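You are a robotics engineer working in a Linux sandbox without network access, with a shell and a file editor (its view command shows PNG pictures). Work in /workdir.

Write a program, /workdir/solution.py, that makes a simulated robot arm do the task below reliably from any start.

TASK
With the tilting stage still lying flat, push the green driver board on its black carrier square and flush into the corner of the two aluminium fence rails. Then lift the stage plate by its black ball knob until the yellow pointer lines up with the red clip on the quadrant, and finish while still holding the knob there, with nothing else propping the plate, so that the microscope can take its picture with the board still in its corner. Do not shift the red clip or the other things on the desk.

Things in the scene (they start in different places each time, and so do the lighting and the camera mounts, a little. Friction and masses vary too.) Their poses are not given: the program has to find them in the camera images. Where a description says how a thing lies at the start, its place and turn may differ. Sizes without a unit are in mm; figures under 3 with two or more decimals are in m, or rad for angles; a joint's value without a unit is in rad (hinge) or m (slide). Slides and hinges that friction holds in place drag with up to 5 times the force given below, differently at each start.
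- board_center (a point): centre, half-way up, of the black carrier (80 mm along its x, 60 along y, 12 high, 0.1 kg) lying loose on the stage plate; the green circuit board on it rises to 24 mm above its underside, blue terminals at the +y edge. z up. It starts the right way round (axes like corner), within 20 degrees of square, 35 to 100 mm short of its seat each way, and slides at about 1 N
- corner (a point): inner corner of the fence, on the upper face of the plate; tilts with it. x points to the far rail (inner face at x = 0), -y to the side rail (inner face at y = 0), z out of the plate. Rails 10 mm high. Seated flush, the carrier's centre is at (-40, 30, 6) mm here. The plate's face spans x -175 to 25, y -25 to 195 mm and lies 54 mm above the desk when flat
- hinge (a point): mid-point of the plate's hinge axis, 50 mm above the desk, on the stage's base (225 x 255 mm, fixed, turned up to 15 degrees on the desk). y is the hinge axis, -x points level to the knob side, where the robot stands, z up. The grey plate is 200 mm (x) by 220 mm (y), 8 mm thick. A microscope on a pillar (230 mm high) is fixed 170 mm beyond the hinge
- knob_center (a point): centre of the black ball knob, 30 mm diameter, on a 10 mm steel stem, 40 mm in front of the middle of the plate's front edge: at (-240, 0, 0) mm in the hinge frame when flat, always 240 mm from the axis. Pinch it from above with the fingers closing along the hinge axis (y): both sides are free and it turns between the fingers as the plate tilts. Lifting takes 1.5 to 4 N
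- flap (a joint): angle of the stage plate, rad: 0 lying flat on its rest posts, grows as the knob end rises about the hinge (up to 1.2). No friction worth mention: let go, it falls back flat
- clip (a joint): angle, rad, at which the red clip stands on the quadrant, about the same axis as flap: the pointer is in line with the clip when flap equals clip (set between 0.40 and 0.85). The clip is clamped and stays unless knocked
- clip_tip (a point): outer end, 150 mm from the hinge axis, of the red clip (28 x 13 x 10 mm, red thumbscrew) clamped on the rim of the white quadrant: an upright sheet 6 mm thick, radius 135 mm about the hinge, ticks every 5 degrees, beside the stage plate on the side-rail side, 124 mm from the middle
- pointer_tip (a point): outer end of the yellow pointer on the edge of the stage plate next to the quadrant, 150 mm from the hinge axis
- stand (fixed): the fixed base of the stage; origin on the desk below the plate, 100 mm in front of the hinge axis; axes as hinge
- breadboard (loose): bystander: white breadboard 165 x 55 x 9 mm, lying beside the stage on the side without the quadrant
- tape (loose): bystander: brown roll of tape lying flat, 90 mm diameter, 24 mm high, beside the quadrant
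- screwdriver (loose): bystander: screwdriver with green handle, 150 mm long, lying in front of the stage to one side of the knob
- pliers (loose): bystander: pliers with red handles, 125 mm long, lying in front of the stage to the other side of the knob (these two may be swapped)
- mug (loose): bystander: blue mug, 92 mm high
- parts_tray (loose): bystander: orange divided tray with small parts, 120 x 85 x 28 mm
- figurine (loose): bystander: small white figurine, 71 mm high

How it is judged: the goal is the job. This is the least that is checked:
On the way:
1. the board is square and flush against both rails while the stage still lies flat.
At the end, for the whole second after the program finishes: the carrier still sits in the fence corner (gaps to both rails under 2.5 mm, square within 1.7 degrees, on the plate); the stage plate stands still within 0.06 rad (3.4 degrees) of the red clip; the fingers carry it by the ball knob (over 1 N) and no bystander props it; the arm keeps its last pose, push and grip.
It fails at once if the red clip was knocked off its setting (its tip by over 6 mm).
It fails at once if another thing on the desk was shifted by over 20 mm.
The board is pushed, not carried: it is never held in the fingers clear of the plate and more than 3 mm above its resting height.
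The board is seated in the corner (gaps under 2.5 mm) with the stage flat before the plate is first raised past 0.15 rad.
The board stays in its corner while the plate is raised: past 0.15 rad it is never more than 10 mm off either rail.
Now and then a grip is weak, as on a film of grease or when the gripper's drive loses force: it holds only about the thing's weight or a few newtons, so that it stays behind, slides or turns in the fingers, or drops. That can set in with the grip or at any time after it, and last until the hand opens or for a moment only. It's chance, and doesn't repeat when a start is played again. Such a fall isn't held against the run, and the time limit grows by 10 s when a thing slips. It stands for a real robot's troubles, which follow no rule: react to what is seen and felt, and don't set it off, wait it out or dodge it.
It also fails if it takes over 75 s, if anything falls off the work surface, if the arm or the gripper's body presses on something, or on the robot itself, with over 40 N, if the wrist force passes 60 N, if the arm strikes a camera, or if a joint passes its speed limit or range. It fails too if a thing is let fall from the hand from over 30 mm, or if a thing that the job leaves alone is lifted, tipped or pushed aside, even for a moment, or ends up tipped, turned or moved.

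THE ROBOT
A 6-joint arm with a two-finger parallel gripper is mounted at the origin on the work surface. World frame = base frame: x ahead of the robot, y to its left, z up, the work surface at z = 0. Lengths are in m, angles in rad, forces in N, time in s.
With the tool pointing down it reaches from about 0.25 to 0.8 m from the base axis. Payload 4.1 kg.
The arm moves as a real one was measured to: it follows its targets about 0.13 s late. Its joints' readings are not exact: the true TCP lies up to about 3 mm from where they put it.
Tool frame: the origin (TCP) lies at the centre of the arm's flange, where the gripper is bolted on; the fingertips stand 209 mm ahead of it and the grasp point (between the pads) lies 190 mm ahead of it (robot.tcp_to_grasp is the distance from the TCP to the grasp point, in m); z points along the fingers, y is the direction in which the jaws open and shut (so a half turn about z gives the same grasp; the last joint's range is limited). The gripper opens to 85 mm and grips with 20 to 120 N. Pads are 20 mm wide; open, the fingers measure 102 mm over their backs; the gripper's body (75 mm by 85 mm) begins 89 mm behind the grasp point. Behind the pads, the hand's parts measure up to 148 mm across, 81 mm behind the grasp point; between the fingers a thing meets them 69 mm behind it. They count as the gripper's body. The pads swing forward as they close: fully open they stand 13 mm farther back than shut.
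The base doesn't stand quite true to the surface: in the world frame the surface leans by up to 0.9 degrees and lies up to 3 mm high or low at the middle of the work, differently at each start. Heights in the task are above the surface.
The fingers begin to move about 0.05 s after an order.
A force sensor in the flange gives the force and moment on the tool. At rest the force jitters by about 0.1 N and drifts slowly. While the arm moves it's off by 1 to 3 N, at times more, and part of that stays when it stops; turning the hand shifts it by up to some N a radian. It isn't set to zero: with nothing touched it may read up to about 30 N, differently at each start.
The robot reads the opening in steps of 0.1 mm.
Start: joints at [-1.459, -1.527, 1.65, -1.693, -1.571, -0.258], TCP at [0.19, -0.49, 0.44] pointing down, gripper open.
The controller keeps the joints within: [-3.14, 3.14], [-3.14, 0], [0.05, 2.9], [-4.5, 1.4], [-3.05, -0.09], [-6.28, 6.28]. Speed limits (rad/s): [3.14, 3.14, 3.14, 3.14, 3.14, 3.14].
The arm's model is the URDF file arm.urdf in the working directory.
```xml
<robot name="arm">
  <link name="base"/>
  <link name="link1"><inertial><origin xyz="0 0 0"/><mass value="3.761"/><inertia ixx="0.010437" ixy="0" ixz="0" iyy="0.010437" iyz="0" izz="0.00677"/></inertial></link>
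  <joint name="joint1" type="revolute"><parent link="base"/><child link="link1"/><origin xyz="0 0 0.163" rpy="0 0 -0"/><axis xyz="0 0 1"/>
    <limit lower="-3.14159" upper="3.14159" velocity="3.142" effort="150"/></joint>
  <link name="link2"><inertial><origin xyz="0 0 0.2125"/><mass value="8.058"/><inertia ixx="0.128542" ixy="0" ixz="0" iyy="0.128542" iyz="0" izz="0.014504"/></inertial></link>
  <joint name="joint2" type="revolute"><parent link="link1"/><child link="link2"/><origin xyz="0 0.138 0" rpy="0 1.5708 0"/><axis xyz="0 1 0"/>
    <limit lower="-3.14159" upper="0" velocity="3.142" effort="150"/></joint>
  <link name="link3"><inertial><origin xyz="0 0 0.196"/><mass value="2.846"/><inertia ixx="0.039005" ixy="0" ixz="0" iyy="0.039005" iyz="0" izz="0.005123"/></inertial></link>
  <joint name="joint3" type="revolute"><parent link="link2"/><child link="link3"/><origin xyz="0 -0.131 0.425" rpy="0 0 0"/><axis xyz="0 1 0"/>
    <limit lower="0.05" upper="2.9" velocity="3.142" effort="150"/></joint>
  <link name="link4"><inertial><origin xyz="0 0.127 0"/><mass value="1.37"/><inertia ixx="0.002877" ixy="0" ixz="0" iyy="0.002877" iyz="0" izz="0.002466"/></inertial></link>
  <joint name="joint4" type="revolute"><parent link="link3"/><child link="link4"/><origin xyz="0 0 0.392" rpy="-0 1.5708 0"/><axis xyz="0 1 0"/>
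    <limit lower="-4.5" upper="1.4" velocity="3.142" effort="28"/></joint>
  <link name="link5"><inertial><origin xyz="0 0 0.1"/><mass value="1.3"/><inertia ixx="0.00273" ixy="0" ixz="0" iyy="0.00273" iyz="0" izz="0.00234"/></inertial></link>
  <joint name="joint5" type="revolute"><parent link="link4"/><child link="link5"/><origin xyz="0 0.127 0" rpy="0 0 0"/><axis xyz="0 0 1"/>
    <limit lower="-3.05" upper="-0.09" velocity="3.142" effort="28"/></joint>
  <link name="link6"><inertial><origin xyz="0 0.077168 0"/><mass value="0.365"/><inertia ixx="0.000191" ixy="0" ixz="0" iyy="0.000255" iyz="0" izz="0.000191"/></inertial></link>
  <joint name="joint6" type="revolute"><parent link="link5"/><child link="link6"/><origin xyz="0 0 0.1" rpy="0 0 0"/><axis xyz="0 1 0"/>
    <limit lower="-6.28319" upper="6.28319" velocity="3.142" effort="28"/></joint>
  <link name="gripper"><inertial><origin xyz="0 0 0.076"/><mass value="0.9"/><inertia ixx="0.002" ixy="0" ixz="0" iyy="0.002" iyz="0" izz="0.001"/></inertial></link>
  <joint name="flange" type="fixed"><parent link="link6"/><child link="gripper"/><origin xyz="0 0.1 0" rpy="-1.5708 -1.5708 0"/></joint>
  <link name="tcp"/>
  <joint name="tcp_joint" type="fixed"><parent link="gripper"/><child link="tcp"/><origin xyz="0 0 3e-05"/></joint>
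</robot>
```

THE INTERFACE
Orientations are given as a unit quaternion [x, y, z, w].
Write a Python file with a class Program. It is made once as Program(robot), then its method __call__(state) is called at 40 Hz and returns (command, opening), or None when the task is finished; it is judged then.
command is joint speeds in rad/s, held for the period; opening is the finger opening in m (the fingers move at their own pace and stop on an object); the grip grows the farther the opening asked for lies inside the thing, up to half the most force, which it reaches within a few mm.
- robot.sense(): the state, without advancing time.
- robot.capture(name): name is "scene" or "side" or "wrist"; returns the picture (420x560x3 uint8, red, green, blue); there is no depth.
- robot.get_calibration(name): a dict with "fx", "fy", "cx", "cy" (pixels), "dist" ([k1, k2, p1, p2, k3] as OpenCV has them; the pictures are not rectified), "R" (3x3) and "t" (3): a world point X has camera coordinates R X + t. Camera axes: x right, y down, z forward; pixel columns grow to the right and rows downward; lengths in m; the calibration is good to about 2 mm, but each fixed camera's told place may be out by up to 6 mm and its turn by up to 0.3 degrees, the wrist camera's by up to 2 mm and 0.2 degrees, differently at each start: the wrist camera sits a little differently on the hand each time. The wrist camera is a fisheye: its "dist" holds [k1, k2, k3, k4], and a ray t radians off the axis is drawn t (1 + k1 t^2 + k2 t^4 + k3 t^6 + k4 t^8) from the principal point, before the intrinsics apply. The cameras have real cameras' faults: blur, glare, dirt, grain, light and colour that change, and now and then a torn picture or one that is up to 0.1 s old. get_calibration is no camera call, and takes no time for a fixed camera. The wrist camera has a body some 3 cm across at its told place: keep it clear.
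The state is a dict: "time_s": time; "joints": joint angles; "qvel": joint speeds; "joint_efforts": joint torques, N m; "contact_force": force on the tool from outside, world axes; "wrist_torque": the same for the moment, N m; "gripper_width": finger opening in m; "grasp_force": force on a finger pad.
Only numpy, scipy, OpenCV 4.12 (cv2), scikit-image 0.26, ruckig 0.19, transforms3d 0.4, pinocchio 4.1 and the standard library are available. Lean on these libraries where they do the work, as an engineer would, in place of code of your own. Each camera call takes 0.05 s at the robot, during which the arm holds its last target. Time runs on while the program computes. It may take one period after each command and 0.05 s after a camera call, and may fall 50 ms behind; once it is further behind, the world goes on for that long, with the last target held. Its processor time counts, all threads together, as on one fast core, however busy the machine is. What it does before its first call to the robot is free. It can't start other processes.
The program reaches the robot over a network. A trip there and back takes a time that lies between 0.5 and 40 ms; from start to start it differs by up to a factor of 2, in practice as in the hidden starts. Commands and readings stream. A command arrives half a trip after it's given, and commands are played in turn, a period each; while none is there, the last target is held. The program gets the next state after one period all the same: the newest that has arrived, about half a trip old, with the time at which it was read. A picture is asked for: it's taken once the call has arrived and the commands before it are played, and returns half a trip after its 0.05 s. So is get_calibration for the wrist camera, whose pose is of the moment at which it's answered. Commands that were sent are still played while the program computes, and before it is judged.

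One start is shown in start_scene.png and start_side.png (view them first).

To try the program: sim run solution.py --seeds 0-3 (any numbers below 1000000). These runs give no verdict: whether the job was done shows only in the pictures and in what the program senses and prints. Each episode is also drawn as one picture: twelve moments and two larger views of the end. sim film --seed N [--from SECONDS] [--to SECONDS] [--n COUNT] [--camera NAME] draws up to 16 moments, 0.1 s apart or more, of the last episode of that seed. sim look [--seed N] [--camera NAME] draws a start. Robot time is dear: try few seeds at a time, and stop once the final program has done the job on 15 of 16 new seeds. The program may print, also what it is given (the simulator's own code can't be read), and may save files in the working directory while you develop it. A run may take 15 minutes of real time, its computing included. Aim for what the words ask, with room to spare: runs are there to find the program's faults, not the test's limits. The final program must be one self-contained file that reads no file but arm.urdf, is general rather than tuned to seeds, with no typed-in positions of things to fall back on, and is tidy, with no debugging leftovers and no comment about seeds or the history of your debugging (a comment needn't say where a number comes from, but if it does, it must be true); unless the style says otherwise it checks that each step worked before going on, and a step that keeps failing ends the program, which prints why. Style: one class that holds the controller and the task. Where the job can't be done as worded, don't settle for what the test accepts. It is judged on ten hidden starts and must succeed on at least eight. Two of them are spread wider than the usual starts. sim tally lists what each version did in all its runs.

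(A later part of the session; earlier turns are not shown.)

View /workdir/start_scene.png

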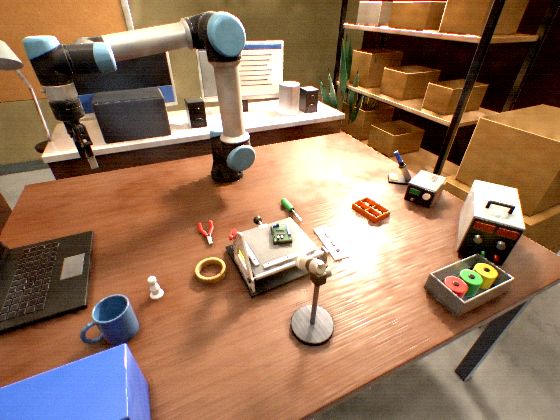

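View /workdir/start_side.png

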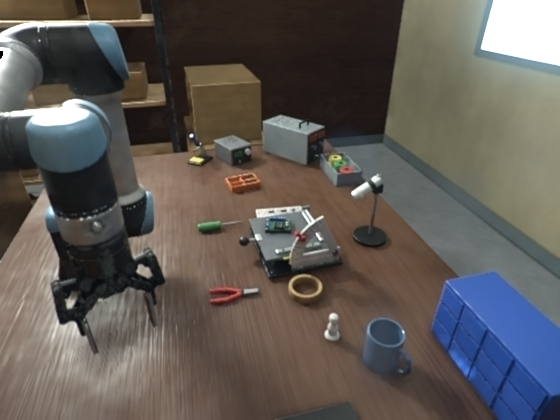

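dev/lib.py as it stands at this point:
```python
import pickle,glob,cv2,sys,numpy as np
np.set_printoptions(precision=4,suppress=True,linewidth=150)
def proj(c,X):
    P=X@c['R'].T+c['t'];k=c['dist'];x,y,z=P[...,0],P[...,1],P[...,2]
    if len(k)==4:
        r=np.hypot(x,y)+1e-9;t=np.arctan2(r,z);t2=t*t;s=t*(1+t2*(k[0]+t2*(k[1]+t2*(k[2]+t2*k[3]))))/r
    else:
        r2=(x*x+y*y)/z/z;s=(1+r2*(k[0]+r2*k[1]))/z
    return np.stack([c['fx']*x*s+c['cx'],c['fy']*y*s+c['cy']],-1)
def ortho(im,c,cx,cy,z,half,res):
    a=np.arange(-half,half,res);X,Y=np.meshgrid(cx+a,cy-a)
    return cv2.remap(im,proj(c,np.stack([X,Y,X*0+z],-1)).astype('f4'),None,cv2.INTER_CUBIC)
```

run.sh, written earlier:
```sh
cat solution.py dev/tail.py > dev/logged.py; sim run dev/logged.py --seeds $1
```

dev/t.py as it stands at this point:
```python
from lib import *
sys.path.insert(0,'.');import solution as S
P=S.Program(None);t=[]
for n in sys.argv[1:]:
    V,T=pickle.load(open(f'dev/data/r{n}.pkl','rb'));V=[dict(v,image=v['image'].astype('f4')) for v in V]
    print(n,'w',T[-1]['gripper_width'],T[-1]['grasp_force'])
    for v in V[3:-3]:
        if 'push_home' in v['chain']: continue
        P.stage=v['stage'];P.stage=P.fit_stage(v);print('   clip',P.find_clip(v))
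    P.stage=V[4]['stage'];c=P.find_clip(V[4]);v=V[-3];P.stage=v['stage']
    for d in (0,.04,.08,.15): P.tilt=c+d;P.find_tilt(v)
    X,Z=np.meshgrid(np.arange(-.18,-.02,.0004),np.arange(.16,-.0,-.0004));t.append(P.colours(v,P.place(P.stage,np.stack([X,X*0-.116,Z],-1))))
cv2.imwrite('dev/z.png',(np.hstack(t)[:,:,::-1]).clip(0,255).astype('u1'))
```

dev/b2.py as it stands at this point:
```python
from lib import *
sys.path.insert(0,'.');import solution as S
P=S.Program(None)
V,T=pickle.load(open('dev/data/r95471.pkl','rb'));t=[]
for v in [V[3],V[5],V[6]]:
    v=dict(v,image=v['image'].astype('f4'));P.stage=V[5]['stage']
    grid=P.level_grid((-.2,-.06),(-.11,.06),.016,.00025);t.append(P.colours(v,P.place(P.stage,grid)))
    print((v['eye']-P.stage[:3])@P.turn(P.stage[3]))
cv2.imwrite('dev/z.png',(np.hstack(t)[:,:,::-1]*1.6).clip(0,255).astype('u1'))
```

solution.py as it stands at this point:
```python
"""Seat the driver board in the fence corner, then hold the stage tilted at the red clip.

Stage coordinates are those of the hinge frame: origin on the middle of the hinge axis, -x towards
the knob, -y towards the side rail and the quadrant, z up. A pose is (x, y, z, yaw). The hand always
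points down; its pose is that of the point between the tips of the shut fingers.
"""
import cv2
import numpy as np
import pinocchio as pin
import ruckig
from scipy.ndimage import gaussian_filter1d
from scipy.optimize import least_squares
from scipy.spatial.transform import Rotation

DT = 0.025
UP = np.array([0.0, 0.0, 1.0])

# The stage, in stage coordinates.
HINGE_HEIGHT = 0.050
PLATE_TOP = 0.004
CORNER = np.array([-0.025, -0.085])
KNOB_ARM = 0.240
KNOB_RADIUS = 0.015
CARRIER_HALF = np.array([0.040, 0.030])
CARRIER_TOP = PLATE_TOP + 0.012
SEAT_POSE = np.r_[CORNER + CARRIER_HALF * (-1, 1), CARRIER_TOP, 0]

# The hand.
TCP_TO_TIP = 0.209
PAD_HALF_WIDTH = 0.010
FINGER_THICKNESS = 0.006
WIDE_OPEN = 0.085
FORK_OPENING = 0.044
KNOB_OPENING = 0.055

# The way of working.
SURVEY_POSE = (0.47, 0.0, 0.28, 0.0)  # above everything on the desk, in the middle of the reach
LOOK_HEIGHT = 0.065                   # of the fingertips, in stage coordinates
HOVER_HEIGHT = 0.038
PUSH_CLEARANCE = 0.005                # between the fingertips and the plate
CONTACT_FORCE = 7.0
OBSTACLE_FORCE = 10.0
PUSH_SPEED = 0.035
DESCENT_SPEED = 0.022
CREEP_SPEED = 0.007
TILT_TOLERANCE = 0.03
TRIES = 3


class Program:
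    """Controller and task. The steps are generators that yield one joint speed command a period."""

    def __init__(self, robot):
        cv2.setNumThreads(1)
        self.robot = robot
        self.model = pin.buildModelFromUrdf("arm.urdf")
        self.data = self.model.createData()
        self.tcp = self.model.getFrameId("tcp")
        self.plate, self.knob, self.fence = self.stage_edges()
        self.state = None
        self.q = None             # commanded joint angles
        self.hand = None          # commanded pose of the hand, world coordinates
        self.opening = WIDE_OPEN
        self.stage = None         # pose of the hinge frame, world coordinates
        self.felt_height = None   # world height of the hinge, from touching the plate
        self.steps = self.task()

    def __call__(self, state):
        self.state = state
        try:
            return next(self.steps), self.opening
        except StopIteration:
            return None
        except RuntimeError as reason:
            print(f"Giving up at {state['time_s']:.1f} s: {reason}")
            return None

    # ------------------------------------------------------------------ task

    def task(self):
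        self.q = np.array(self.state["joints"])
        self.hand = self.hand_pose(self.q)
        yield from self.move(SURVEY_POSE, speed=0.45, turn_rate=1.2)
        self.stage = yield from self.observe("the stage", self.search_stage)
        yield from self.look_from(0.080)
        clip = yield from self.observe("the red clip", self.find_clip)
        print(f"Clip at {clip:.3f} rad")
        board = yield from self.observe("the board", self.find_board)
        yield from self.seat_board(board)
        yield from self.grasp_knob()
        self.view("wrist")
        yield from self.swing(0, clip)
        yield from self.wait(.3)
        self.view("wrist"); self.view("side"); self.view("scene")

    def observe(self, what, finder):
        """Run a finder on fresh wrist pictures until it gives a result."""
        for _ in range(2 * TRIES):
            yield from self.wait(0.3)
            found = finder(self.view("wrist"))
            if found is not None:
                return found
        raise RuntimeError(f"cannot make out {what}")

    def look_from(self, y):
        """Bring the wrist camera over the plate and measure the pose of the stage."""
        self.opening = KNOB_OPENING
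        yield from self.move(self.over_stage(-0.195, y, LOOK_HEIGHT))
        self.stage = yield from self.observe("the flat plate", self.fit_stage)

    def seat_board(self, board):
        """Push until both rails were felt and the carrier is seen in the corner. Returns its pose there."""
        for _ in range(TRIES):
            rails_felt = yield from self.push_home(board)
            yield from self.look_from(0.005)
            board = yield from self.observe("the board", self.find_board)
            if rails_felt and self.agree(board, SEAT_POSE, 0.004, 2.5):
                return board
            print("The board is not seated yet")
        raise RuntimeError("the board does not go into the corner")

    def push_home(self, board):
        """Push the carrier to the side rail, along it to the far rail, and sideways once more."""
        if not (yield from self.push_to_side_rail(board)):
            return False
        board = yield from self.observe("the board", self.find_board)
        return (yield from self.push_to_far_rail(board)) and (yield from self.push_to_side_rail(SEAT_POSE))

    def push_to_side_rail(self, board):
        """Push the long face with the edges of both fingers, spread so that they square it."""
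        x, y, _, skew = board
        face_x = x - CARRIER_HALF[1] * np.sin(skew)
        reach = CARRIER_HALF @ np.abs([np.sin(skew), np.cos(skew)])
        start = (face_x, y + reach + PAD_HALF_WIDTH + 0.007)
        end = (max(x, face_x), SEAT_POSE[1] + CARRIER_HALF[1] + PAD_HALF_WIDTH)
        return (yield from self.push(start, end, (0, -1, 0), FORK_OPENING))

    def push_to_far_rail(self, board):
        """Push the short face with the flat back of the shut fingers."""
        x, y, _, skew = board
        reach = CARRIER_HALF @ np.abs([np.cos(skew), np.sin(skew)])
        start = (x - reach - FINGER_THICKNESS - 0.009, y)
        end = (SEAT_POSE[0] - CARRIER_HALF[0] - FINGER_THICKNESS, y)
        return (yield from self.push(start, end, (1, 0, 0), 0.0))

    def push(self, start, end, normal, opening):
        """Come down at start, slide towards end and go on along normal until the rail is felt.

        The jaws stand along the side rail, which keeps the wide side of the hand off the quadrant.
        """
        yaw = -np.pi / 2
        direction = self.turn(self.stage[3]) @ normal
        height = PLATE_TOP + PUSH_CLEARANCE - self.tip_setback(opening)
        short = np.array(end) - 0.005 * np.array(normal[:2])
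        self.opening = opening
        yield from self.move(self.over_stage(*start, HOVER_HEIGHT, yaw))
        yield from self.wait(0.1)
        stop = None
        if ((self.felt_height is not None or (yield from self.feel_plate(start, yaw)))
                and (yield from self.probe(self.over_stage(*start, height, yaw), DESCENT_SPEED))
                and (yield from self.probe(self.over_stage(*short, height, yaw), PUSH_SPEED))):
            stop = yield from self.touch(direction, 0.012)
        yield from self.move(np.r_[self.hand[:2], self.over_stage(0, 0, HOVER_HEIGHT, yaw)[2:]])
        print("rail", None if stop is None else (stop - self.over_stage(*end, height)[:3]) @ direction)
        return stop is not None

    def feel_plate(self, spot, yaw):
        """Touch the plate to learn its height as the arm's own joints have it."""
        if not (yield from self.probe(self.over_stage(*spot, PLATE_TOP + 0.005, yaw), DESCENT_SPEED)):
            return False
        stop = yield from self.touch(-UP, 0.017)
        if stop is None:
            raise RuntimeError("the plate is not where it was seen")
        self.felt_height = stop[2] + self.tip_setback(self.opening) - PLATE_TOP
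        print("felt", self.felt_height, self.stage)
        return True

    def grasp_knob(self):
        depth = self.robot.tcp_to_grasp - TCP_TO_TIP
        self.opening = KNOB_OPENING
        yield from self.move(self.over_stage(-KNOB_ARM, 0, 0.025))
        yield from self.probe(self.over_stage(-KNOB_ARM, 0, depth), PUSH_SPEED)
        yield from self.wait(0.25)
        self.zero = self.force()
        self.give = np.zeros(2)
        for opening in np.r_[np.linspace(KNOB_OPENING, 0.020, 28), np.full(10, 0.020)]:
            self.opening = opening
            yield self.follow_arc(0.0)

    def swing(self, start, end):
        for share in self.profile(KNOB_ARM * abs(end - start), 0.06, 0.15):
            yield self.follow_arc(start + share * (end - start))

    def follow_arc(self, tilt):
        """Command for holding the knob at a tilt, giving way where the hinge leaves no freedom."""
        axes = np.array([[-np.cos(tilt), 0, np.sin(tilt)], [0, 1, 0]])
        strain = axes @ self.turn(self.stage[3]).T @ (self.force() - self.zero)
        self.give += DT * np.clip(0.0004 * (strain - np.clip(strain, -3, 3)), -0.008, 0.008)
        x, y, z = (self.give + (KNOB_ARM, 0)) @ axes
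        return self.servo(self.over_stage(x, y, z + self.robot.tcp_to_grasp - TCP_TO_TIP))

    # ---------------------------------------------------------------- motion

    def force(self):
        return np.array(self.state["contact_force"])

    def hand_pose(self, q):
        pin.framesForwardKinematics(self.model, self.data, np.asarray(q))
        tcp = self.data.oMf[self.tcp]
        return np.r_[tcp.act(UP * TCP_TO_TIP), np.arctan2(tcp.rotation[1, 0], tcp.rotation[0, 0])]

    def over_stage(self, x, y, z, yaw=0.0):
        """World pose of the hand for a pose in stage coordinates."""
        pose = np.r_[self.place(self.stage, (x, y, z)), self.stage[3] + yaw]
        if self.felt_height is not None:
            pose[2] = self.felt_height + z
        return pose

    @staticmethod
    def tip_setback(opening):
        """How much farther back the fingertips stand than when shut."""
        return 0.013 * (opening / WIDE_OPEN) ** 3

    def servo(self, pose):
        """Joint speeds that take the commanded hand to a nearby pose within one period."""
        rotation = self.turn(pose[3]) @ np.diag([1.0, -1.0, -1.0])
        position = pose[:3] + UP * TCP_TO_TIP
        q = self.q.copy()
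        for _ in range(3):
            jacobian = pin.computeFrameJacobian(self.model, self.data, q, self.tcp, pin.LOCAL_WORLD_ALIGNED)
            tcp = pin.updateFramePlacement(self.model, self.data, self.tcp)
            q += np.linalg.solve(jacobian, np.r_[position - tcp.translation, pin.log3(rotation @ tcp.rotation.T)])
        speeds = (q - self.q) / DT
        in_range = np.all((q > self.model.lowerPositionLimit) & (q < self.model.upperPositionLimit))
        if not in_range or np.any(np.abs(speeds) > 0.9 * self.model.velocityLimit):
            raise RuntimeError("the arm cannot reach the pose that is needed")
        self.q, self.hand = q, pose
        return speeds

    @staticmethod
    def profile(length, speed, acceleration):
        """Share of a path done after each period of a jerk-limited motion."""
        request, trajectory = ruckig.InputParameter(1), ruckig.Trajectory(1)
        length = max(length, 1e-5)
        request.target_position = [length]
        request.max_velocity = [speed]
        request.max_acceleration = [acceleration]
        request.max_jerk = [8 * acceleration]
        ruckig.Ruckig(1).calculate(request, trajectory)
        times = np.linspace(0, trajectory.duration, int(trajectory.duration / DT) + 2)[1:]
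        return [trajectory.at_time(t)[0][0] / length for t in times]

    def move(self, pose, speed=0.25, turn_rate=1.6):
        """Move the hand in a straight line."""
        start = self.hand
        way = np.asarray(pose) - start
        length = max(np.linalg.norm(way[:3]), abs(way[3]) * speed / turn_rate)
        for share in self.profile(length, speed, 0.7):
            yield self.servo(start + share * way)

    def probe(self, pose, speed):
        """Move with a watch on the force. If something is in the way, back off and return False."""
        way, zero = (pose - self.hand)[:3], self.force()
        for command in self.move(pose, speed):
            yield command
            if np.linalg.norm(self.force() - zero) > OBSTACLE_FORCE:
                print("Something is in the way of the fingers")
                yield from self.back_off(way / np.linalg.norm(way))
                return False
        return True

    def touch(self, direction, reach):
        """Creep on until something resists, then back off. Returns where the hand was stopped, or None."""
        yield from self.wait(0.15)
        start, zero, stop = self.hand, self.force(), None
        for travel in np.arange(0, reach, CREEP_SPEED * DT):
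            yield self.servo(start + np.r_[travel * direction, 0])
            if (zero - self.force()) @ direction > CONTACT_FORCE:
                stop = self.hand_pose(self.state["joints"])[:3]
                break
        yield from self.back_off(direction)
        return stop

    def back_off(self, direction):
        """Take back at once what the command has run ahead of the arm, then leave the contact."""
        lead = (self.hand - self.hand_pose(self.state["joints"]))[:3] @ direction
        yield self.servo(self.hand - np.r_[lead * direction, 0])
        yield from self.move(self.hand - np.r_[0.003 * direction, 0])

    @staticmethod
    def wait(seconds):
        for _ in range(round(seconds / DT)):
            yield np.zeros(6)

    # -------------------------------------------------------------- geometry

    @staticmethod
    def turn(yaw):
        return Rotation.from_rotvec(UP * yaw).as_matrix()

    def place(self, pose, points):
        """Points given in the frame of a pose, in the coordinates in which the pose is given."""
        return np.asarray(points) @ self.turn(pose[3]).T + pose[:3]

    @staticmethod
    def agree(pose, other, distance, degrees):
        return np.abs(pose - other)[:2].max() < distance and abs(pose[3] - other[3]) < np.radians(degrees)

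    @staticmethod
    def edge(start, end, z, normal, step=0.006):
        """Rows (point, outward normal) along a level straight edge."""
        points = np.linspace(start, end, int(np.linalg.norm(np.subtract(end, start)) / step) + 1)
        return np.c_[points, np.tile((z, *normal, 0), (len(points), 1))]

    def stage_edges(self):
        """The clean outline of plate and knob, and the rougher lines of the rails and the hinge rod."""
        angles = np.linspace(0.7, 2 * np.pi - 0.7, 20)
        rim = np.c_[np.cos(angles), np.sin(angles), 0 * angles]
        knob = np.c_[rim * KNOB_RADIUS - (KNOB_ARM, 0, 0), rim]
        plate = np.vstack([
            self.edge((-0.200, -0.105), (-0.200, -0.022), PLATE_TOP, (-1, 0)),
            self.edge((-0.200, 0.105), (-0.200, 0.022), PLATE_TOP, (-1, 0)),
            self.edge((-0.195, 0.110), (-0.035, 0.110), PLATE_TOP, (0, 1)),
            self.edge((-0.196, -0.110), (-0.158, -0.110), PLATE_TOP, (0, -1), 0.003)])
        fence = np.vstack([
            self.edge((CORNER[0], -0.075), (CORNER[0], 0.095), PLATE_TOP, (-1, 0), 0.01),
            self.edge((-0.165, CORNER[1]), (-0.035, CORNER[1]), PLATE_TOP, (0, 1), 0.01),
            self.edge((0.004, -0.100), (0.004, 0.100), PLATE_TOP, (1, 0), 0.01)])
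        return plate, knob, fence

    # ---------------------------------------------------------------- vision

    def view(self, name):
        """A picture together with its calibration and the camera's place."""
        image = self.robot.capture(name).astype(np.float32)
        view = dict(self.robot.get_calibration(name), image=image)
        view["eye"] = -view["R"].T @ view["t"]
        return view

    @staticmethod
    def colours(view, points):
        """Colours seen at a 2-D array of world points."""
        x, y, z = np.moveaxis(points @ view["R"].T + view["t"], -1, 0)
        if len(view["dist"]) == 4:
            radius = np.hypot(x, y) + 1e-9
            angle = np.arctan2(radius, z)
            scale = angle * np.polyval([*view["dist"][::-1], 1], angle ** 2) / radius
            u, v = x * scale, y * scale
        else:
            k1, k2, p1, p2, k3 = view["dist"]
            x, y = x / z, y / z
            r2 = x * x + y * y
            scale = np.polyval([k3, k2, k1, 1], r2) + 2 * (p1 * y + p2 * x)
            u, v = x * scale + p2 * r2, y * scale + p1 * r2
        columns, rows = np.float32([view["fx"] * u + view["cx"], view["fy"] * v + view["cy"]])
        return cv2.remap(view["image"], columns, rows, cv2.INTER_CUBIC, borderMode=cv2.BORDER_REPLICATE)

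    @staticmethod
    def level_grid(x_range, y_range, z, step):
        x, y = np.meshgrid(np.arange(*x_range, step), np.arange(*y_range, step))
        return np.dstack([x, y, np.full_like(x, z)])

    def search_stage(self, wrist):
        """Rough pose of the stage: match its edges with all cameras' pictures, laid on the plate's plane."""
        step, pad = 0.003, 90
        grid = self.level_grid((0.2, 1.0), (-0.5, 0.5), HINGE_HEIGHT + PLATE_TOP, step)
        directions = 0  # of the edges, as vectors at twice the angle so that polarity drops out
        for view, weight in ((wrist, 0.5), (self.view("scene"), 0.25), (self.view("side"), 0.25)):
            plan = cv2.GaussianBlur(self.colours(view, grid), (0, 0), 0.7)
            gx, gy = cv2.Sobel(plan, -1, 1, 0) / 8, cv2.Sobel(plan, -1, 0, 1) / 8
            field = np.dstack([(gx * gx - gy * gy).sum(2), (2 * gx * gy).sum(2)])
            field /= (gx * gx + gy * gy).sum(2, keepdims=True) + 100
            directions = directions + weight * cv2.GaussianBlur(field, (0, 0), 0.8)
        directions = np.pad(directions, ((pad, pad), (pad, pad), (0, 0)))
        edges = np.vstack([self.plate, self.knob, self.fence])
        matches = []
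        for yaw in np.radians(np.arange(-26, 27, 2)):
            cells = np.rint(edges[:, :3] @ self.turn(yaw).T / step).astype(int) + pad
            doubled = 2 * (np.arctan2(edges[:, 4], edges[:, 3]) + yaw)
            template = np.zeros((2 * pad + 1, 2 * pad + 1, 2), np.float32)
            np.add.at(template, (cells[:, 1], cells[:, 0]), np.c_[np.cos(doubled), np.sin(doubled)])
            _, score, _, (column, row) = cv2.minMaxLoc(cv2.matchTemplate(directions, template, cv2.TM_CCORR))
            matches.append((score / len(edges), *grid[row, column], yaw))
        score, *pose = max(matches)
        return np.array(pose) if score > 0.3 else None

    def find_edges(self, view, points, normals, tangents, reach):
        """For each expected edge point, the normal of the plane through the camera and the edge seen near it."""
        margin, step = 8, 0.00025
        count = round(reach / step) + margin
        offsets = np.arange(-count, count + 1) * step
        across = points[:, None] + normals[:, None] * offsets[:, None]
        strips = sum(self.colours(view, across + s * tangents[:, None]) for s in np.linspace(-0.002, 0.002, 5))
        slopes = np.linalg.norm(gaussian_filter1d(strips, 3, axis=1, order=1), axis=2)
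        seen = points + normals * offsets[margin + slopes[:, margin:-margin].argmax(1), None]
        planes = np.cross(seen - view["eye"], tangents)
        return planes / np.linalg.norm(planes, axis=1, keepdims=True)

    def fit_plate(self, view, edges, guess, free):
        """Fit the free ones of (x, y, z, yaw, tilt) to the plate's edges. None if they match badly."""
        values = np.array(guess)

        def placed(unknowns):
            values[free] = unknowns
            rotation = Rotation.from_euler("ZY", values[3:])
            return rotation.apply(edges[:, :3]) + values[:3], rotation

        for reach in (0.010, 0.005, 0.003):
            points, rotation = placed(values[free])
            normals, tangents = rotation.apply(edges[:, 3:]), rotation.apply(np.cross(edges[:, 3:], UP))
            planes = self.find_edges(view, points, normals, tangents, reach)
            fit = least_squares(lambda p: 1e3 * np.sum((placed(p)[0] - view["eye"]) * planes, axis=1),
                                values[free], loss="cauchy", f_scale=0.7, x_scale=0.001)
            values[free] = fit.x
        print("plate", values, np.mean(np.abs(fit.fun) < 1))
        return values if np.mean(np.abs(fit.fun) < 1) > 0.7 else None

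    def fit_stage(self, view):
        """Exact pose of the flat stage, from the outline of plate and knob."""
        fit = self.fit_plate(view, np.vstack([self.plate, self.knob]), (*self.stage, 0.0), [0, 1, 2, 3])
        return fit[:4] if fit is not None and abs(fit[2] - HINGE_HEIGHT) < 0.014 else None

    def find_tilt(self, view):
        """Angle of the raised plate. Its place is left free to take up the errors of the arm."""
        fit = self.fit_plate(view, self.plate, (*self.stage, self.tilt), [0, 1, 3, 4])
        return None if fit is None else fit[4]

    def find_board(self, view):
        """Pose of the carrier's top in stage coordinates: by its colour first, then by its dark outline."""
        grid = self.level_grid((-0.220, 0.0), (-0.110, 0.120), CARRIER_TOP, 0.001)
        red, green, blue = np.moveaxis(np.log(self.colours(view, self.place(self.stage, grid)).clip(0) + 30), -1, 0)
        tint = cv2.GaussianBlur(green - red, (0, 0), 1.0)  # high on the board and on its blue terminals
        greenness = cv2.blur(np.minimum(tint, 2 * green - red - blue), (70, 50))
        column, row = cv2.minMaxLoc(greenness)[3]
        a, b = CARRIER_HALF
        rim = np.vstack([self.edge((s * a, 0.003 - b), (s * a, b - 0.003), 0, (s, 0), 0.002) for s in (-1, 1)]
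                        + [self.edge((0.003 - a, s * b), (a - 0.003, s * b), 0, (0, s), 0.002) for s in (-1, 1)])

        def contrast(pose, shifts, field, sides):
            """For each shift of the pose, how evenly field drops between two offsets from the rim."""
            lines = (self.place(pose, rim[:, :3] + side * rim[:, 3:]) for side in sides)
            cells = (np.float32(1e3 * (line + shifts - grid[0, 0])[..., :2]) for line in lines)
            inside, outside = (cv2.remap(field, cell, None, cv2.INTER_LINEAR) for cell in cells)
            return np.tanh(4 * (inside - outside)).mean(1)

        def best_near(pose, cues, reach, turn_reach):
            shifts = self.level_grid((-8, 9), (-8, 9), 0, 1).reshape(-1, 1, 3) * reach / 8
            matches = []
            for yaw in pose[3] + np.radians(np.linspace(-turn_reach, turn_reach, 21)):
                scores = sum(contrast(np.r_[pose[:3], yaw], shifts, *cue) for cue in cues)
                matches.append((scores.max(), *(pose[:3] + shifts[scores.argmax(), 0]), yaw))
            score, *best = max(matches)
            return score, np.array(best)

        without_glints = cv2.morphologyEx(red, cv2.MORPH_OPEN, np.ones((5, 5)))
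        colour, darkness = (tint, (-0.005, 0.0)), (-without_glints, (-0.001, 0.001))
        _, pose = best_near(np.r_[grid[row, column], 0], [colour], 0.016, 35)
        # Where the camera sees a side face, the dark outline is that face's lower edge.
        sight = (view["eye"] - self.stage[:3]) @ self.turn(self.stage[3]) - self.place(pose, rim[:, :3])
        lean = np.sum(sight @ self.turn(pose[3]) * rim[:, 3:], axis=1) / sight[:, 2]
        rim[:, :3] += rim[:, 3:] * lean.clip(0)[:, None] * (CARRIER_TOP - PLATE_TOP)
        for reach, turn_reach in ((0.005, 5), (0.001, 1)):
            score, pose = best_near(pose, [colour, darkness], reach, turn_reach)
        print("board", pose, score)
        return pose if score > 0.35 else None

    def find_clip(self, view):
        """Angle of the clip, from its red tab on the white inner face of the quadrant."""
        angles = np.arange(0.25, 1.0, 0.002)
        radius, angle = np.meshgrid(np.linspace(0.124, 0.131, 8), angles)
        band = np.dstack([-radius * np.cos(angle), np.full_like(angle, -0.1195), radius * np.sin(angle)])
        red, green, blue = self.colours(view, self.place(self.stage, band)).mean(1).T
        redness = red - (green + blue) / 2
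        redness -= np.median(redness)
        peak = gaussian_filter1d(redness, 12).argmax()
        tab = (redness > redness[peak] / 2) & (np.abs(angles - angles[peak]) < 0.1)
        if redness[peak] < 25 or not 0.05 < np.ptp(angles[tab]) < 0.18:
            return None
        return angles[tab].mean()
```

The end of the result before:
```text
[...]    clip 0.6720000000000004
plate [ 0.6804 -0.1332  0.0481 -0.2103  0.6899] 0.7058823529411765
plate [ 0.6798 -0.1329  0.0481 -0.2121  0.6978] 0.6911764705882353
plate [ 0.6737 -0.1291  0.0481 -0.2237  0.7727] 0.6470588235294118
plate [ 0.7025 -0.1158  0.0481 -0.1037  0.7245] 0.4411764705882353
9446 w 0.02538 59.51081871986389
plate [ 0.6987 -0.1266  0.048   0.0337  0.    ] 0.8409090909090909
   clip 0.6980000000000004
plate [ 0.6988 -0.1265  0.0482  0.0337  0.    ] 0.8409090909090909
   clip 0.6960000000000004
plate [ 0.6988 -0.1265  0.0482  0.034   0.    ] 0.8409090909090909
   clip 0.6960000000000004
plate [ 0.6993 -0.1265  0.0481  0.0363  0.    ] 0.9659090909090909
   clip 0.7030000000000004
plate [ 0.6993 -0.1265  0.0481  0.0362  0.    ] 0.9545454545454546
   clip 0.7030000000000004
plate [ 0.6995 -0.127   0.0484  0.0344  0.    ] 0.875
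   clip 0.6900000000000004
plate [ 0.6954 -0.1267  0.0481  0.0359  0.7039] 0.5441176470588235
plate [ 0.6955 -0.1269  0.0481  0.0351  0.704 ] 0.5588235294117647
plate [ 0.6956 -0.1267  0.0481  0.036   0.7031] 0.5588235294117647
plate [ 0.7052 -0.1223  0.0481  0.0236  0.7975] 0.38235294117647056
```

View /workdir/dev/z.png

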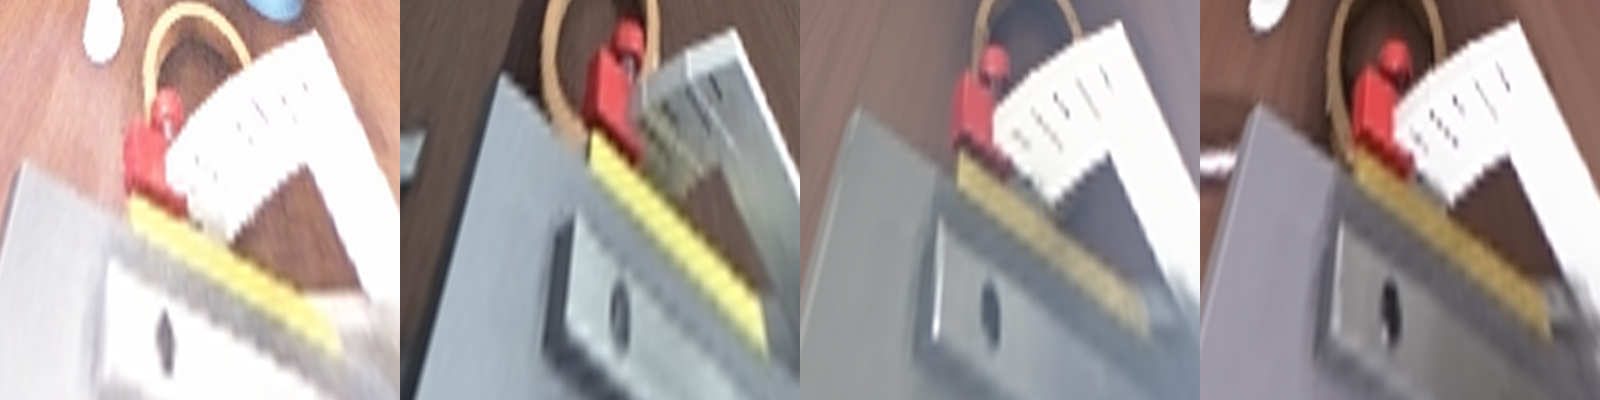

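```bash
cd /workdir; python3 - <<'E'
s=open('solution.py').read()
a=s.index('    def fit_plate');b=s.index('    def find_board')
s=s[:a]+'''    def fit_stage(self, view):
        """Exact pose of the flat stage, from the outline of plate and knob."""
        pose, points, normals = self.stage, self.outline[:, :3], self.outline[:, 3:]
        for reach in (0.010, 0.005, 0.003):
            planes = self.find_edges(view, self.place(pose, points), normals @ self.turn(pose[3]).T, reach)
            fit = least_squares(lambda p: 1e3 * np.sum((self.place(p, points) - view["eye"]) * planes, axis=1),
                                pose, loss="cauchy", f_scale=0.7, x_scale=0.001)
            pose = fit.x
        print("stage", pose, np.mean(np.abs(fit.fun) < 1.5))
        good = np.mean(np.abs(fit.fun) < 1.5) > 0.65 and abs(pose[2] - HINGE_HEIGHT) < 0.014
        return pose if good else None

    def untilted(self, view, tilt):
        """The view, turned about the hinge so that a plate raised by tilt appears to lie flat."""
        rotation = Rotation.from_rotvec(tilt * self.turn(self.stage[3])[:, 1]).as_matrix()
        R = view["R"] @ rotation
        t = view["t"] + (view["R"] - R) @ self.stage[:3]
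        return dict(view, R=R, t=t, eye=-R.T @ t)

    def find_tilt(self, view):
        """Angle of the held plate: the one at which both of its side edges lie on edges in the picture."""
        sides = np.vstack([self.edge((-0.196, s * 0.110), (-0.110, s * 0.110), PLATE_TOP, (0, s), 0.002)
                           for s in (-1, 1)])
        shifts = np.linspace(-0.0025, 0.0025, 11)[:, None, None] * (0, 1, 0)
        lines = [self.place(self.stage, sides[:, :3] + shifts + side * sides[:, 3:]) for side in (-0.001, 0.001)]
        matches = []
        for tilt in self.tilt + np.arange(-0.14, 0.04, 0.002):
            inside, outside = (self.colours(self.untilted(view, tilt), line) for line in lines)
            change = np.linalg.norm(inside - outside, axis=2)
            matches.append((np.mean(change / (change + 25), axis=1).max(), tilt))
        score, tilt = max(matches)
        print("tilt", round(tilt - self.tilt, 3), score)
        return tilt if score > 0.3 else None

'''+s[b:]
s=s.replace("def find_edges(self, view, points, normals, tangents, reach)","def find_edges(self, view, points, normals, reach)").replace("        across = points[:, None]","        tangents = np.cross(normals, UP)\n        across = points[:, None]")
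s=s.replace("self.plate, self.knob, self.fence","self.outline, self.fence")
s=s.replace("        knob = np.c_[rim * KNOB_RADIUS - (KNOB_ARM, 0, 0), rim]\n        plate = np.vstack([","        outline = np.vstack([\n            np.c_[rim * KNOB_RADIUS - (KNOB_ARM, 0, 0), rim],").replace("return plate, knob, fence","return outline, fence")
a=s.index('        yield from self.seat_board(board)');b=s.index('    def observe')
s=s[:a]+'''        seated = yield from self.seat_board(board)
        for attempt in range(TRIES):
            if attempt:
                yield from self.put_down()
                yield from self.look_from(0.005)
                board = yield from self.observe("the board", self.find_board)
                if not self.agree(board, seated, 0.001, 0.8):
                    print("The board has left its seat")
                    seated = yield from self.seat_board(board)
            if (yield from self.grasp_knob()) and (yield from self.raise_plate(clip)):
                return
        raise RuntimeError("the plate cannot be held at the clip")

'''+s[b:]
a=s.index('    def grasp_knob');b=s.index('    # ---------------------------------------------------------------- motion')
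s=s[:a]+'''    def grasp_knob(self):
        """Pinch the knob from above, closing slowly so that the hand can centre itself on it."""
        self.opening, self.tilt, self.give = KNOB_OPENING, 0.0, np.zeros(2)
        yield from self.move(self.over_stage(-KNOB_ARM, 0, KNOB_RADIUS + 0.010))
        if not (yield from self.probe(self.over_stage(-KNOB_ARM, 0, -self.grasp_depth), PUSH_SPEED)):
            return False
        yield from self.wait(0.25)
        self.empty_force = self.force()
        for opening in np.r_[np.linspace(0.042, PINCH_OPENING, 24), np.full(10, PINCH_OPENING)]:
            self.opening = opening
            yield self.follow_arc(0.0)
        if not self.grips_firmly():
            print("The grip on the knob is not firm")
        return self.grips_firmly()

    def has_knob(self):
        return self.opening == PINCH_OPENING and self.state["gripper_width"] > PINCH_OPENING + 0.002

    def grips_firmly(self):
        return self.has_knob() and self.state["grasp_force"] > FIRM_GRIP

    def raise_plate(self, clip):
        """Swing the plate up to the clip, and see that it has come along and stands still."""
        if not (yield from self.swing(clip, SWING_SPEED, self.grips_firmly)):
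            print(f"The grip gave way at {self.tilt:.2f} rad")
            return False
        tilts = []
        for _ in range(2 * TRIES):
            yield from self.wait(0.35)
            tilt = self.find_tilt(self.view("wrist"))
            if not self.grips_firmly():
                print("The grip gave way at the clip")
                return False
            if tilt is not None and abs(tilt - clip) < TILT_TOLERANCE:
                if tilts and abs(tilt - tilts[-1]) < 0.003:
                    print(f"Holding the plate at {tilt:.3f} rad")
                    return True
                tilts.append(tilt)
        print("The plate is not seen to stand at the clip")
        return False

    def put_down(self):
        """Lower the plate onto its posts if it is still in the fingers, and open them."""
        def hanging():
            return self.has_knob() and (self.force() - self.empty_force)[2] < CONTACT_FORCE

        # A knob that has slid in the fingers lands early, so the last stretch is slow.
        if (yield from self.swing(min(self.tilt, 0.1), 1.5 * SWING_SPEED, hanging)):
            yield from self.swing(0.0, 2 * CREEP_SPEED, hanging)
        self.opening = KNOB_OPENING
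        yield from self.wait(0.4)

    def swing(self, goal, speed, condition):
        """Carry the knob round the hinge. Brakes and returns False as soon as the condition fails."""
        start, step = self.tilt, 0.0
        for share in self.profile(KNOB_ARM * abs(goal - start), speed, 0.15):
            if not condition():
                for fade in (0.75, 0.5, 0.25):
                    yield self.follow_arc(self.tilt + fade * step)
                return False
            step = start + share * (goal - start) - self.tilt
            yield self.follow_arc(self.tilt + step)
        return True

    def follow_arc(self, tilt):
        """Command for holding the knob at a tilt, giving way where the hinge leaves no freedom."""
        self.tilt = tilt
        axes = np.array([[-np.cos(tilt), 0, np.sin(tilt)], [0, 1, 0]])
        strain = axes @ self.turn(self.stage[3]).T @ (self.force() - self.empty_force)
        excess = strain - np.clip(strain, -FORCE_ERROR, FORCE_ERROR)
        self.give += DT * np.clip(GIVE_RATE * excess, -0.008, 0.008)
        x, y, z = (self.give + (KNOB_ARM, 0)) @ axes
        return self.servo(self.over_stage(x, y, z - self.grasp_depth))

'''+s[b:]
s=s.replace("KNOB_OPENING = 0.055\n","KNOB_OPENING = 0.055\nPINCH_OPENING = 0.019\nFIRM_GRIP = 20.0\nFORCE_ERROR = 3.0  # of the wrist sensor while the arm moves\n")
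s=s.replace("TILT_TOLERANCE = 0.03","SWING_SPEED = 0.06\nGIVE_RATE = 0.0005                    # m/s for each N of strain on the knob\nTILT_TOLERANCE = 0.03")
s=s.replace("        self.steps = self.task()","""        self.tilt = 0.0           # angle about the hinge at which the hand holds the knob
        self.give = np.zeros(2)   # how far it has given way from the arc: outwards, and along the hinge
        self.empty_force = None   # the sensor's reading just before the knob is pinched
        self.grasp_depth = TCP_TO_TIP - robot.tcp_to_grasp
        self.steps = self.task()""")
open('solution.py','w').write(s)
E
sed -i 's/S.Program(None)/S.Program(type("R",(),dict(tcp_to_grasp=.19)))/' dev/b.py dev/b2.py
cat > dev/t.py <<'E'
from lib import *
import time
sys.path.insert(0,'.');import solution as S
P=S.Program(type("R",(),dict(tcp_to_grasp=.19)));t=[]
for n in sys.argv[1:]:
    V,T=pickle.load(open(f'dev/data/r{n}.pkl','rb'));V=[dict(v,image=v['image'].astype('f4')) for v in V]
    P.stage=V[3]['stage'];P.fit_stage(V[3])
    P.stage=V[4]['stage'];c=P.find_clip(V[4]);v=V[-3];P.stage=v['stage']
    for d in (0,.04,.08,.12): P.tilt=c+d;t0=time.process_time();a=P.find_tilt(v)
    print(time.process_time()-t0);P.find_board(P.untilted(v,a));P.tilt=0;P.find_tilt(V[-4])
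E
python3 dev/t.py 91193 95471 7430 9446
```

```text
stage [ 0.6955 -0.1392  0.052  -0.2499] 0.8522727272727273
tilt -0.006 0.49553517
tilt -0.046 0.49553517
tilt -0.086 0.49553517
tilt -0.126 0.49553517
0.032513677000000074
board [-0.0634 -0.0572  0.016  -0.0017] 0.83816296
tilt 0.002 0.8216722
stage [0.6965 0.1838 0.05   0.2179] 0.9545454545454546
tilt -0.008 0.7201171
tilt -0.048 0.7201171
tilt -0.088 0.7201171
tilt -0.128 0.7201171
0.03264826600000026
board [-0.062  -0.0544  0.016  -0.0017] 1.0493462
tilt 0.0 0.8006954
stage [ 0.6838 -0.1328  0.0474 -0.2088] 0.8181818181818182
tilt -0.01 0.70476395
tilt -0.05 0.70476395
tilt -0.09 0.70476395
tilt -0.13 0.70476395
0.032312898000000256
board [-0.0636 -0.0579  0.016   0.0192] 0.4606831
tilt 0.002 0.7804962
stage [ 0.6987 -0.1266  0.048   0.0337] 0.9318181818181818
tilt -0.008 0.7365757
tilt -0.048 0.7365757
tilt -0.088 0.7365757
tilt -0.128 0.7365757
0.03209391299999975
board [-0.0642 -0.0569  0.016   0.0157] 0.95070463
tilt 0.0 0.81099945
```

```bash
cd /workdir; python3 - <<'E'
s=open('solution.py').read()
a=s.index('    def observe');b=s.index('    def look_from')
s=s[:a]+'''    def observe(self, what, finder, tolerance=(0.002, 0.002, 0.002, 0.03)):
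        """Run a finder on fresh wrist pictures until two results agree, and return their mean."""
        results = []
        yield from self.wait(0.2)
        for _ in range(PICTURES):
            yield from self.wait(0.1)
            found = finder(self.view("wrist"))
            if found is None:
                continue
            for earlier in results:
                if np.all(np.abs(found - earlier) < tolerance):
                    return (found + earlier) / 2
            results.append(found)
        raise RuntimeError(f"cannot make out {what}")

'''+s[b:]
s=s.replace('self.observe("the stage", self.search_stage)\n','self.observe("the stage", self.search_stage, (0.01, 0.01, 0.01, 0.08))\n        yield from self.move(self.over_stage(LOOK_X, CLIP_LOOK_Y, SURVEY_POSE[2] - HINGE_HEIGHT))\n')
s=s.replace('self.find_clip)','self.find_clip, 0.012)')
s=s.replace("look_from(0.080)","look_from(CLIP_LOOK_Y)").replace("look_from(0.005)","look_from(SEAT_LOOK_Y)").replace("over_stage(-0.195, y,","over_stage(LOOK_X, y,")
s=s.replace("LOOK_HEIGHT = 0.065                   # of the fingertips, in stage coordinates\n","LOOK_X, LOOK_HEIGHT = -0.195, 0.065   # of the fingertips, in stage coordinates\nCLIP_LOOK_Y, SEAT_LOOK_Y = 0.080, 0.005\n")
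s=s.replace("TRIES = 3\n","TRIES = 3\nPICTURES = 8\n")
a=s.index('        tilts = []');b=s.index('    def put_down')
s=s[:a]+'''        earlier = np.inf
        for _ in range(PICTURES // 2):
            yield from self.wait(0.35)
            view = self.view("wrist")
            tilt = self.find_tilt(view)
            if tilt is None or abs(tilt - clip) > TILT_TOLERANCE:
                continue
            board = self.find_board(self.untilted(view, tilt))
            in_corner = board is not None and self.agree(board, SEAT_POSE, 0.007, 4)
            yield from self.wait(2 * DT)
            if in_corner and abs(tilt - earlier) < 0.003 and self.grips_firmly():
                print(f"Holding the plate at {tilt:.3f} rad")
                return True
            earlier = tilt
        print("The plate does not stand firmly at the clip with the board in its corner")
        return False

'''+s[b:]
s=s.replace("self.agree(board, SEAT_POSE, 0.004, 2.5)","self.agree(board, SEAT_POSE, 0.005, 2.5)")
open('solution.py','w').write(s)
E
sh dev/run.sh 10-17
```

```text
seed 10: ran (40.76 s, 2.12 s of it while the program computed)
  peaks (forces smoothed over 0.04 s; joint_speed as a share of its limit): {'wrist_N': 24.74, 'joint_speed': 0.5}
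  printed:
    stage [ 0.684  -0.0751  0.051  -0.1825] 0.8409090909090909
    stage [ 0.684  -0.0752  0.051  -0.1825] 0.8522727272727273
    Clip at 0.749 rad
    board [-0.1149 -0.0079  0.016   0.2217] 1.0383604
    board [-0.1149 -0.0079  0.016   0.2217] 1.0353653
    felt 0.049836232991170154 [ 0.684  -0.0751  0.051  -0.1825]
    rail 0.0022174126601089924
    board [-0.1141 -0.0559  0.016  -0.007 ] 1.2630135
    board [-0.114 -0.056  0.016  0.   ] 1.2639722
    rail 0.0010349984131519136
    rail 0.0018017391508921862
    stage [ 0.6843 -0.0761  0.0507 -0.1847] 0.9545454545454546
    stage [ 0.6843 -0.0762  0.0508 -0.1849] 0.9545454545454546
    board [-0.0647 -0.0555  0.016   0.0052] 1.1875128
    board [-0.0647 -0.0554  0.016   0.0052] 1.1938856
    tilt -0.012 0.7335749
    board [-0.0615 -0.0542  0.016   0.0681] 0.7855313
    tilt -0.012 0.7349052
    board [-0.0616 -0.0542  0.016   0.0681] 0.79302824
    Holding the plate at 0.737 rad
    log 83100
seed 11: ran (40.51 s, 2.12 s of it while the program computed)
  peaks (forces smoothed over 0.04 s; joint_speed as a share of its limit): {'wrist_N': 17.03, 'joint_speed': 0.51}
  printed:
    stage [ 0.662  -0.1136  0.0488 -0.2468] 0.9659090909090909
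    stage [ 0.6621 -0.1135  0.049  -0.2463] 0.9659090909090909
    Clip at 0.487 rad
    board [-0.1265  0.0401  0.016  -0.2513] 0.6857616
    board [-0.1265  0.0401  0.016  -0.2513] 0.6821321
    felt 0.045969973471834735 [ 0.662  -0.1135  0.0489 -0.2466]
    rail -0.00033446105483988186
    board [-0.118 -0.053  0.016  0.   ] 0.9770987
    board [-0.118 -0.053  0.016  0.   ] 0.97216964
    rail 0.0007499158415236507
    rail -0.0010268380119053155
    stage [ 0.6621 -0.1136  0.0473 -0.2424] 0.9886363636363636
    stage [ 0.6621 -0.1137  0.0473 -0.2426] 0.9772727272727273
    board [-0.0649 -0.0552  0.016   0.0052] 0.87758476
    board [-0.0649 -0.0552  0.016   0.0052] 0.893916
    tilt -0.014 0.73006475
    board [-0.0632 -0.0565  0.016  -0.0017] 0.9582281
    tilt -0.014 0.7248979
    board [-0.0632 -0.0565  0.016  -0.0017] 0.9527713
    Holding the plate at 0.473 rad
    log 12556
seed 12: ran (40.25 s, 2.45 s of it while the program computed)
  peaks (forces smoothed over 0.04 s; joint_speed as a share of its limit): {'wrist_N': 22.72, 'joint_speed': 0.48}
  printed:
    stage [ 0.6799  0.071   0.0519 -0.1695] 0.9772727272727273
    stage [ 0.6799  0.0709  0.0519 -0.1697] 0.9772727272727273
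    Clip at 0.550 rad
    board [-0.1204 -0.0022  0.016  -0.2635] 0.7834765
    board [-0.1204 -0.0022  0.016  -0.2635] 0.7897446
    felt 0.049171640300150005 [ 0.6799  0.0709  0.0519 -0.1696]
    rail 0.00040382381485513875
    board [-0.1115 -0.0554  0.016  -0.014 ] 0.89352316
    board [-0.1115 -0.0554  0.016  -0.0175] 0.9053321
    rail -0.0005906766757904583
    rail -5.2121060640733725e-05
    stage [ 0.6809  0.0702  0.0522 -0.1716] 0.9659090909090909
    stage [ 0.6809  0.0702  0.0522 -0.1718] 0.9772727272727273
    board [-0.0647 -0.0554  0.016   0.007 ] 0.97704893
    board [-0.0647 -0.0554  0.016   0.007 ] 0.98803794
    tilt -0.008 0.7182054
    board [-0.0645 -0.0557  0.016  -0.0052] 1.0003986
    tilt -0.008 0.73543984
    board [-0.0645 -0.0557  0.016  -0.0052] 1.0076265
    Holding the plate at 0.542 rad
    log 91997
seed 13: ran (40.85 s, 2.1 s of it while the program computed)
  peaks (forces smoothed over 0.04 s; joint_speed as a share of its limit): {'wrist_N': 15.59, 'joint_speed': 0.51}
  printed:
    stage [ 0.7037 -0.0547  0.0516 -0.1279] 0.9431818181818182
    stage [ 0.7036 -0.0546  0.0516 -0.1275] 0.9431818181818182
    Clip at 0.610 rad
    board [-0.128   0.0411  0.016  -0.3299] 1.0950497
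    board [-0.1279  0.0411  0.016  -0.3281] 1.0917217
    felt 0.04845681968728541 [ 0.7036 -0.0547  0.0516 -0.1277]
    rail -0.0007735477616732324
    board [-0.1189 -0.0544  0.016  -0.007 ] 1.163054
    board [-0.1189 -0.0544  0.016  -0.007 ] 1.1599939
    rail -0.0003847862693960217
    rail -0.0013181158825842307
    stage [ 0.7041 -0.0554  0.0513 -0.1288] 0.9772727272727273
    stage [ 0.7042 -0.0554  0.0513 -0.1287] 0.9659090909090909
    board [-0.0651 -0.0539  0.016   0.0367] 1.0080329
    board [-0.0651 -0.0537  0.016   0.0332] 1.0076826
    tilt -0.008 0.7345766
    board [-0.0626 -0.0561  0.016  -0.0035] 0.9791709
    tilt -0.008 0.7354799
    board [-0.0632 -0.0561  0.016  -0.    ] 0.97813165
    Holding the plate at 0.602 rad
    log 97476
seed 14: ran (40.46 s, 2.56 s of it while the program computed)
  peaks (forces smoothed over 0.04 s; joint_speed as a share of its limit): {'wrist_N': 16.05, 'joint_speed': 0.51}
  printed:
    stage [0.6756 0.1059 0.0501 0.1697] 0.9772727272727273
    stage [0.6756 0.1059 0.0501 0.1699] 0.9659090909090909
    Clip at 0.490 rad
    board [-0.1115  0.0174  0.016   0.1326] 0.91074085
    board [-0.1115  0.0174  0.016   0.1361] 0.9267787
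    felt 0.04764349284259836 [0.6756 0.1059 0.0501 0.1698]
    rail -0.0004656976719071736
    board [-0.112  -0.0527  0.016   0.    ] 0.9902177
    board [-0.112  -0.0529  0.016   0.    ] 0.9900006
    rail 0.0005321156352715601
    rail -0.0010383146854375013
    stage [0.6764 0.1056 0.0503 0.1698] 0.9772727272727273
    stage [0.6765 0.1055 0.0504 0.1694] 0.9772727272727273
    board [-0.0646 -0.0554  0.016   0.0017] 0.9557211
    board [-0.0647 -0.0554  0.016   0.    ] 0.960068
    tilt -0.01 0.6770531
    board [-0.0636 -0.0554  0.016  -0.0052] 1.0556958
    tilt -0.01 0.6795976
    board [-0.0641 -0.0554  0.016  -0.0052] 1.0524483
    Holding the plate at 0.480 rad
    log 61960
seed 15: ran (40.73 s, 2.58 s of it while the program computed)
  peaks (forces smoothed over 0.04 s; joint_speed as a share of its limit): {'wrist_N': 32.22, 'joint_speed': 0.48}
  printed:
    stage [ 0.705   0.05    0.0484 -0.2307] 0.9659090909090909
    stage [ 0.705   0.0501  0.0485 -0.2301] 0.9431818181818182
    Clip at 0.598 rad
    board [-0.1129 -0.0084  0.016  -0.1012] 0.99887
    board [-0.1129 -0.0084  0.016  -0.1012] 0.99124587
    felt 0.04708544406843823 [ 0.705   0.0501  0.0485 -0.2304]
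    rail 0.0028219511480508616
    board [-0.107 -0.057  0.016  0.   ] 1.0191981
    board [-0.107  -0.0571  0.016   0.    ] 1.0199211
    rail 0.00040767360398060316
    rail 0.00266715933246265
    stage [ 0.7064  0.0495  0.0495 -0.2321] 0.9318181818181818
    stage [ 0.7064  0.0495  0.0495 -0.2317] 0.9431818181818182
    board [-0.0655 -0.0551  0.016   0.0157] 1.0093355
    board [-0.0655 -0.0551  0.016   0.0157] 1.0102756
    tilt -0.01 0.646771
    board [-0.0624 -0.0569  0.016   0.    ] 0.9328779
    tilt -0.01 0.64661837
    board [-0.0624 -0.0567  0.016   0.0052] 0.93400705
    Holding the plate at 0.588 rad
    log 79183
seed 16: ran (38.85 s, 2.41 s of it while the program computed)
  peaks (forces smoothed over 0.04 s; joint_speed as a share of its limit): {'wrist_N': 15.48, 'joint_speed': 0.52}
  printed:
    stage [ 0.6838 -0.1135  0.0555 -0.0848] 0.9659090909090909
    stage [ 0.6838 -0.1135  0.0555 -0.0846] 0.9431818181818182
    Clip at 0.428 rad
    board [-0.1117 -0.014   0.016   0.2356] 0.83851695
    board [-0.1117 -0.014   0.016   0.2356] 0.85103214
    felt 0.051593876764501445 [ 0.6838 -0.1135  0.0555 -0.0847]
    rail -0.00020956419880757557
    board [-0.112  -0.0532  0.016   0.    ] 1.0879422
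    board [-0.112 -0.053  0.016  0.   ] 1.0982419
    rail 0.0006300366611953629
    rail -0.0007357257518067153
    stage [ 0.6843 -0.1142  0.055  -0.0874] 0.9659090909090909
    stage [ 0.6842 -0.1143  0.055  -0.0876] 0.9659090909090909
    board [-0.0646 -0.0546  0.016   0.0157] 0.970879
    board [-0.0646 -0.0546  0.016   0.0157] 0.9737082
    tilt -0.006 0.60515565
    board [-0.0636 -0.0545  0.016   0.014 ] 1.0122415
    tilt -0.006 0.60370207
    board [-0.0636 -0.0545  0.016   0.014 ] 1.0148972
    Holding the plate at 0.422 rad
    log 9024
seed 17: ran (40.21 s, 2.18 s of it while the program computed)
  peaks (forces smoothed over 0.04 s; joint_speed as a share of its limit): {'wrist_N': 17.98, 'joint_speed': 0.5}
  printed:
    stage [ 0.7059 -0.0107  0.0512 -0.0721] 0.9545454545454546
    stage [ 0.7059 -0.0106  0.0511 -0.072 ] 0.9545454545454546
    Clip at 0.656 rad
    board [-0.1229  0.0066  0.016   0.0681] 1.0858921
    board [-0.1227  0.0066  0.016   0.0681] 1.0841095
    felt 0.05002029170851252 [ 0.7059 -0.0106  0.0511 -0.0721]
    rail 0.0005894736323429454
    board [-0.1242 -0.0561  0.016  -0.0105] 1.1037263
    board [-0.1241 -0.0561  0.016  -0.007 ] 1.103113
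    rail -0.000763630560965155
    rail 0.0001579243593692883
    stage [ 0.7075 -0.0107  0.0521 -0.0723] 0.9545454545454546
    stage [ 0.7075 -0.0107  0.0522 -0.0724] 0.9545454545454546
    board [-0.0655 -0.0564  0.016   0.    ] 1.0774157
    board [-0.0654 -0.0565  0.016   0.    ] 1.077303
    tilt -0.008 0.6964974
    board [-0.0637 -0.0572  0.016  -0.0035] 0.8818909
    tilt -0.008 0.6995597
    board [-0.0637 -0.0572  0.016   0.    ] 0.8674041
    Holding the plate at 0.648 rad
    log 25396
seed 10 drawn, picture: /workdir/pics/film_23_10.png
seed 11 drawn, picture: /workdir/pics/film_23_11.png
seed 12 drawn, picture: /workdir/pics/film_23_12.png
seed 13 drawn, picture: /workdir/pics/film_23_13.png
seed 14 drawn, picture: /workdir/pics/film_23_14.png
seed 15 drawn, picture: /workdir/pics/film_23_15.png
seed 16 drawn, picture: /workdir/pics/film_23_16.png
seed 17 drawn, picture: /workdir/pics/film_23_17.png
8 run
```

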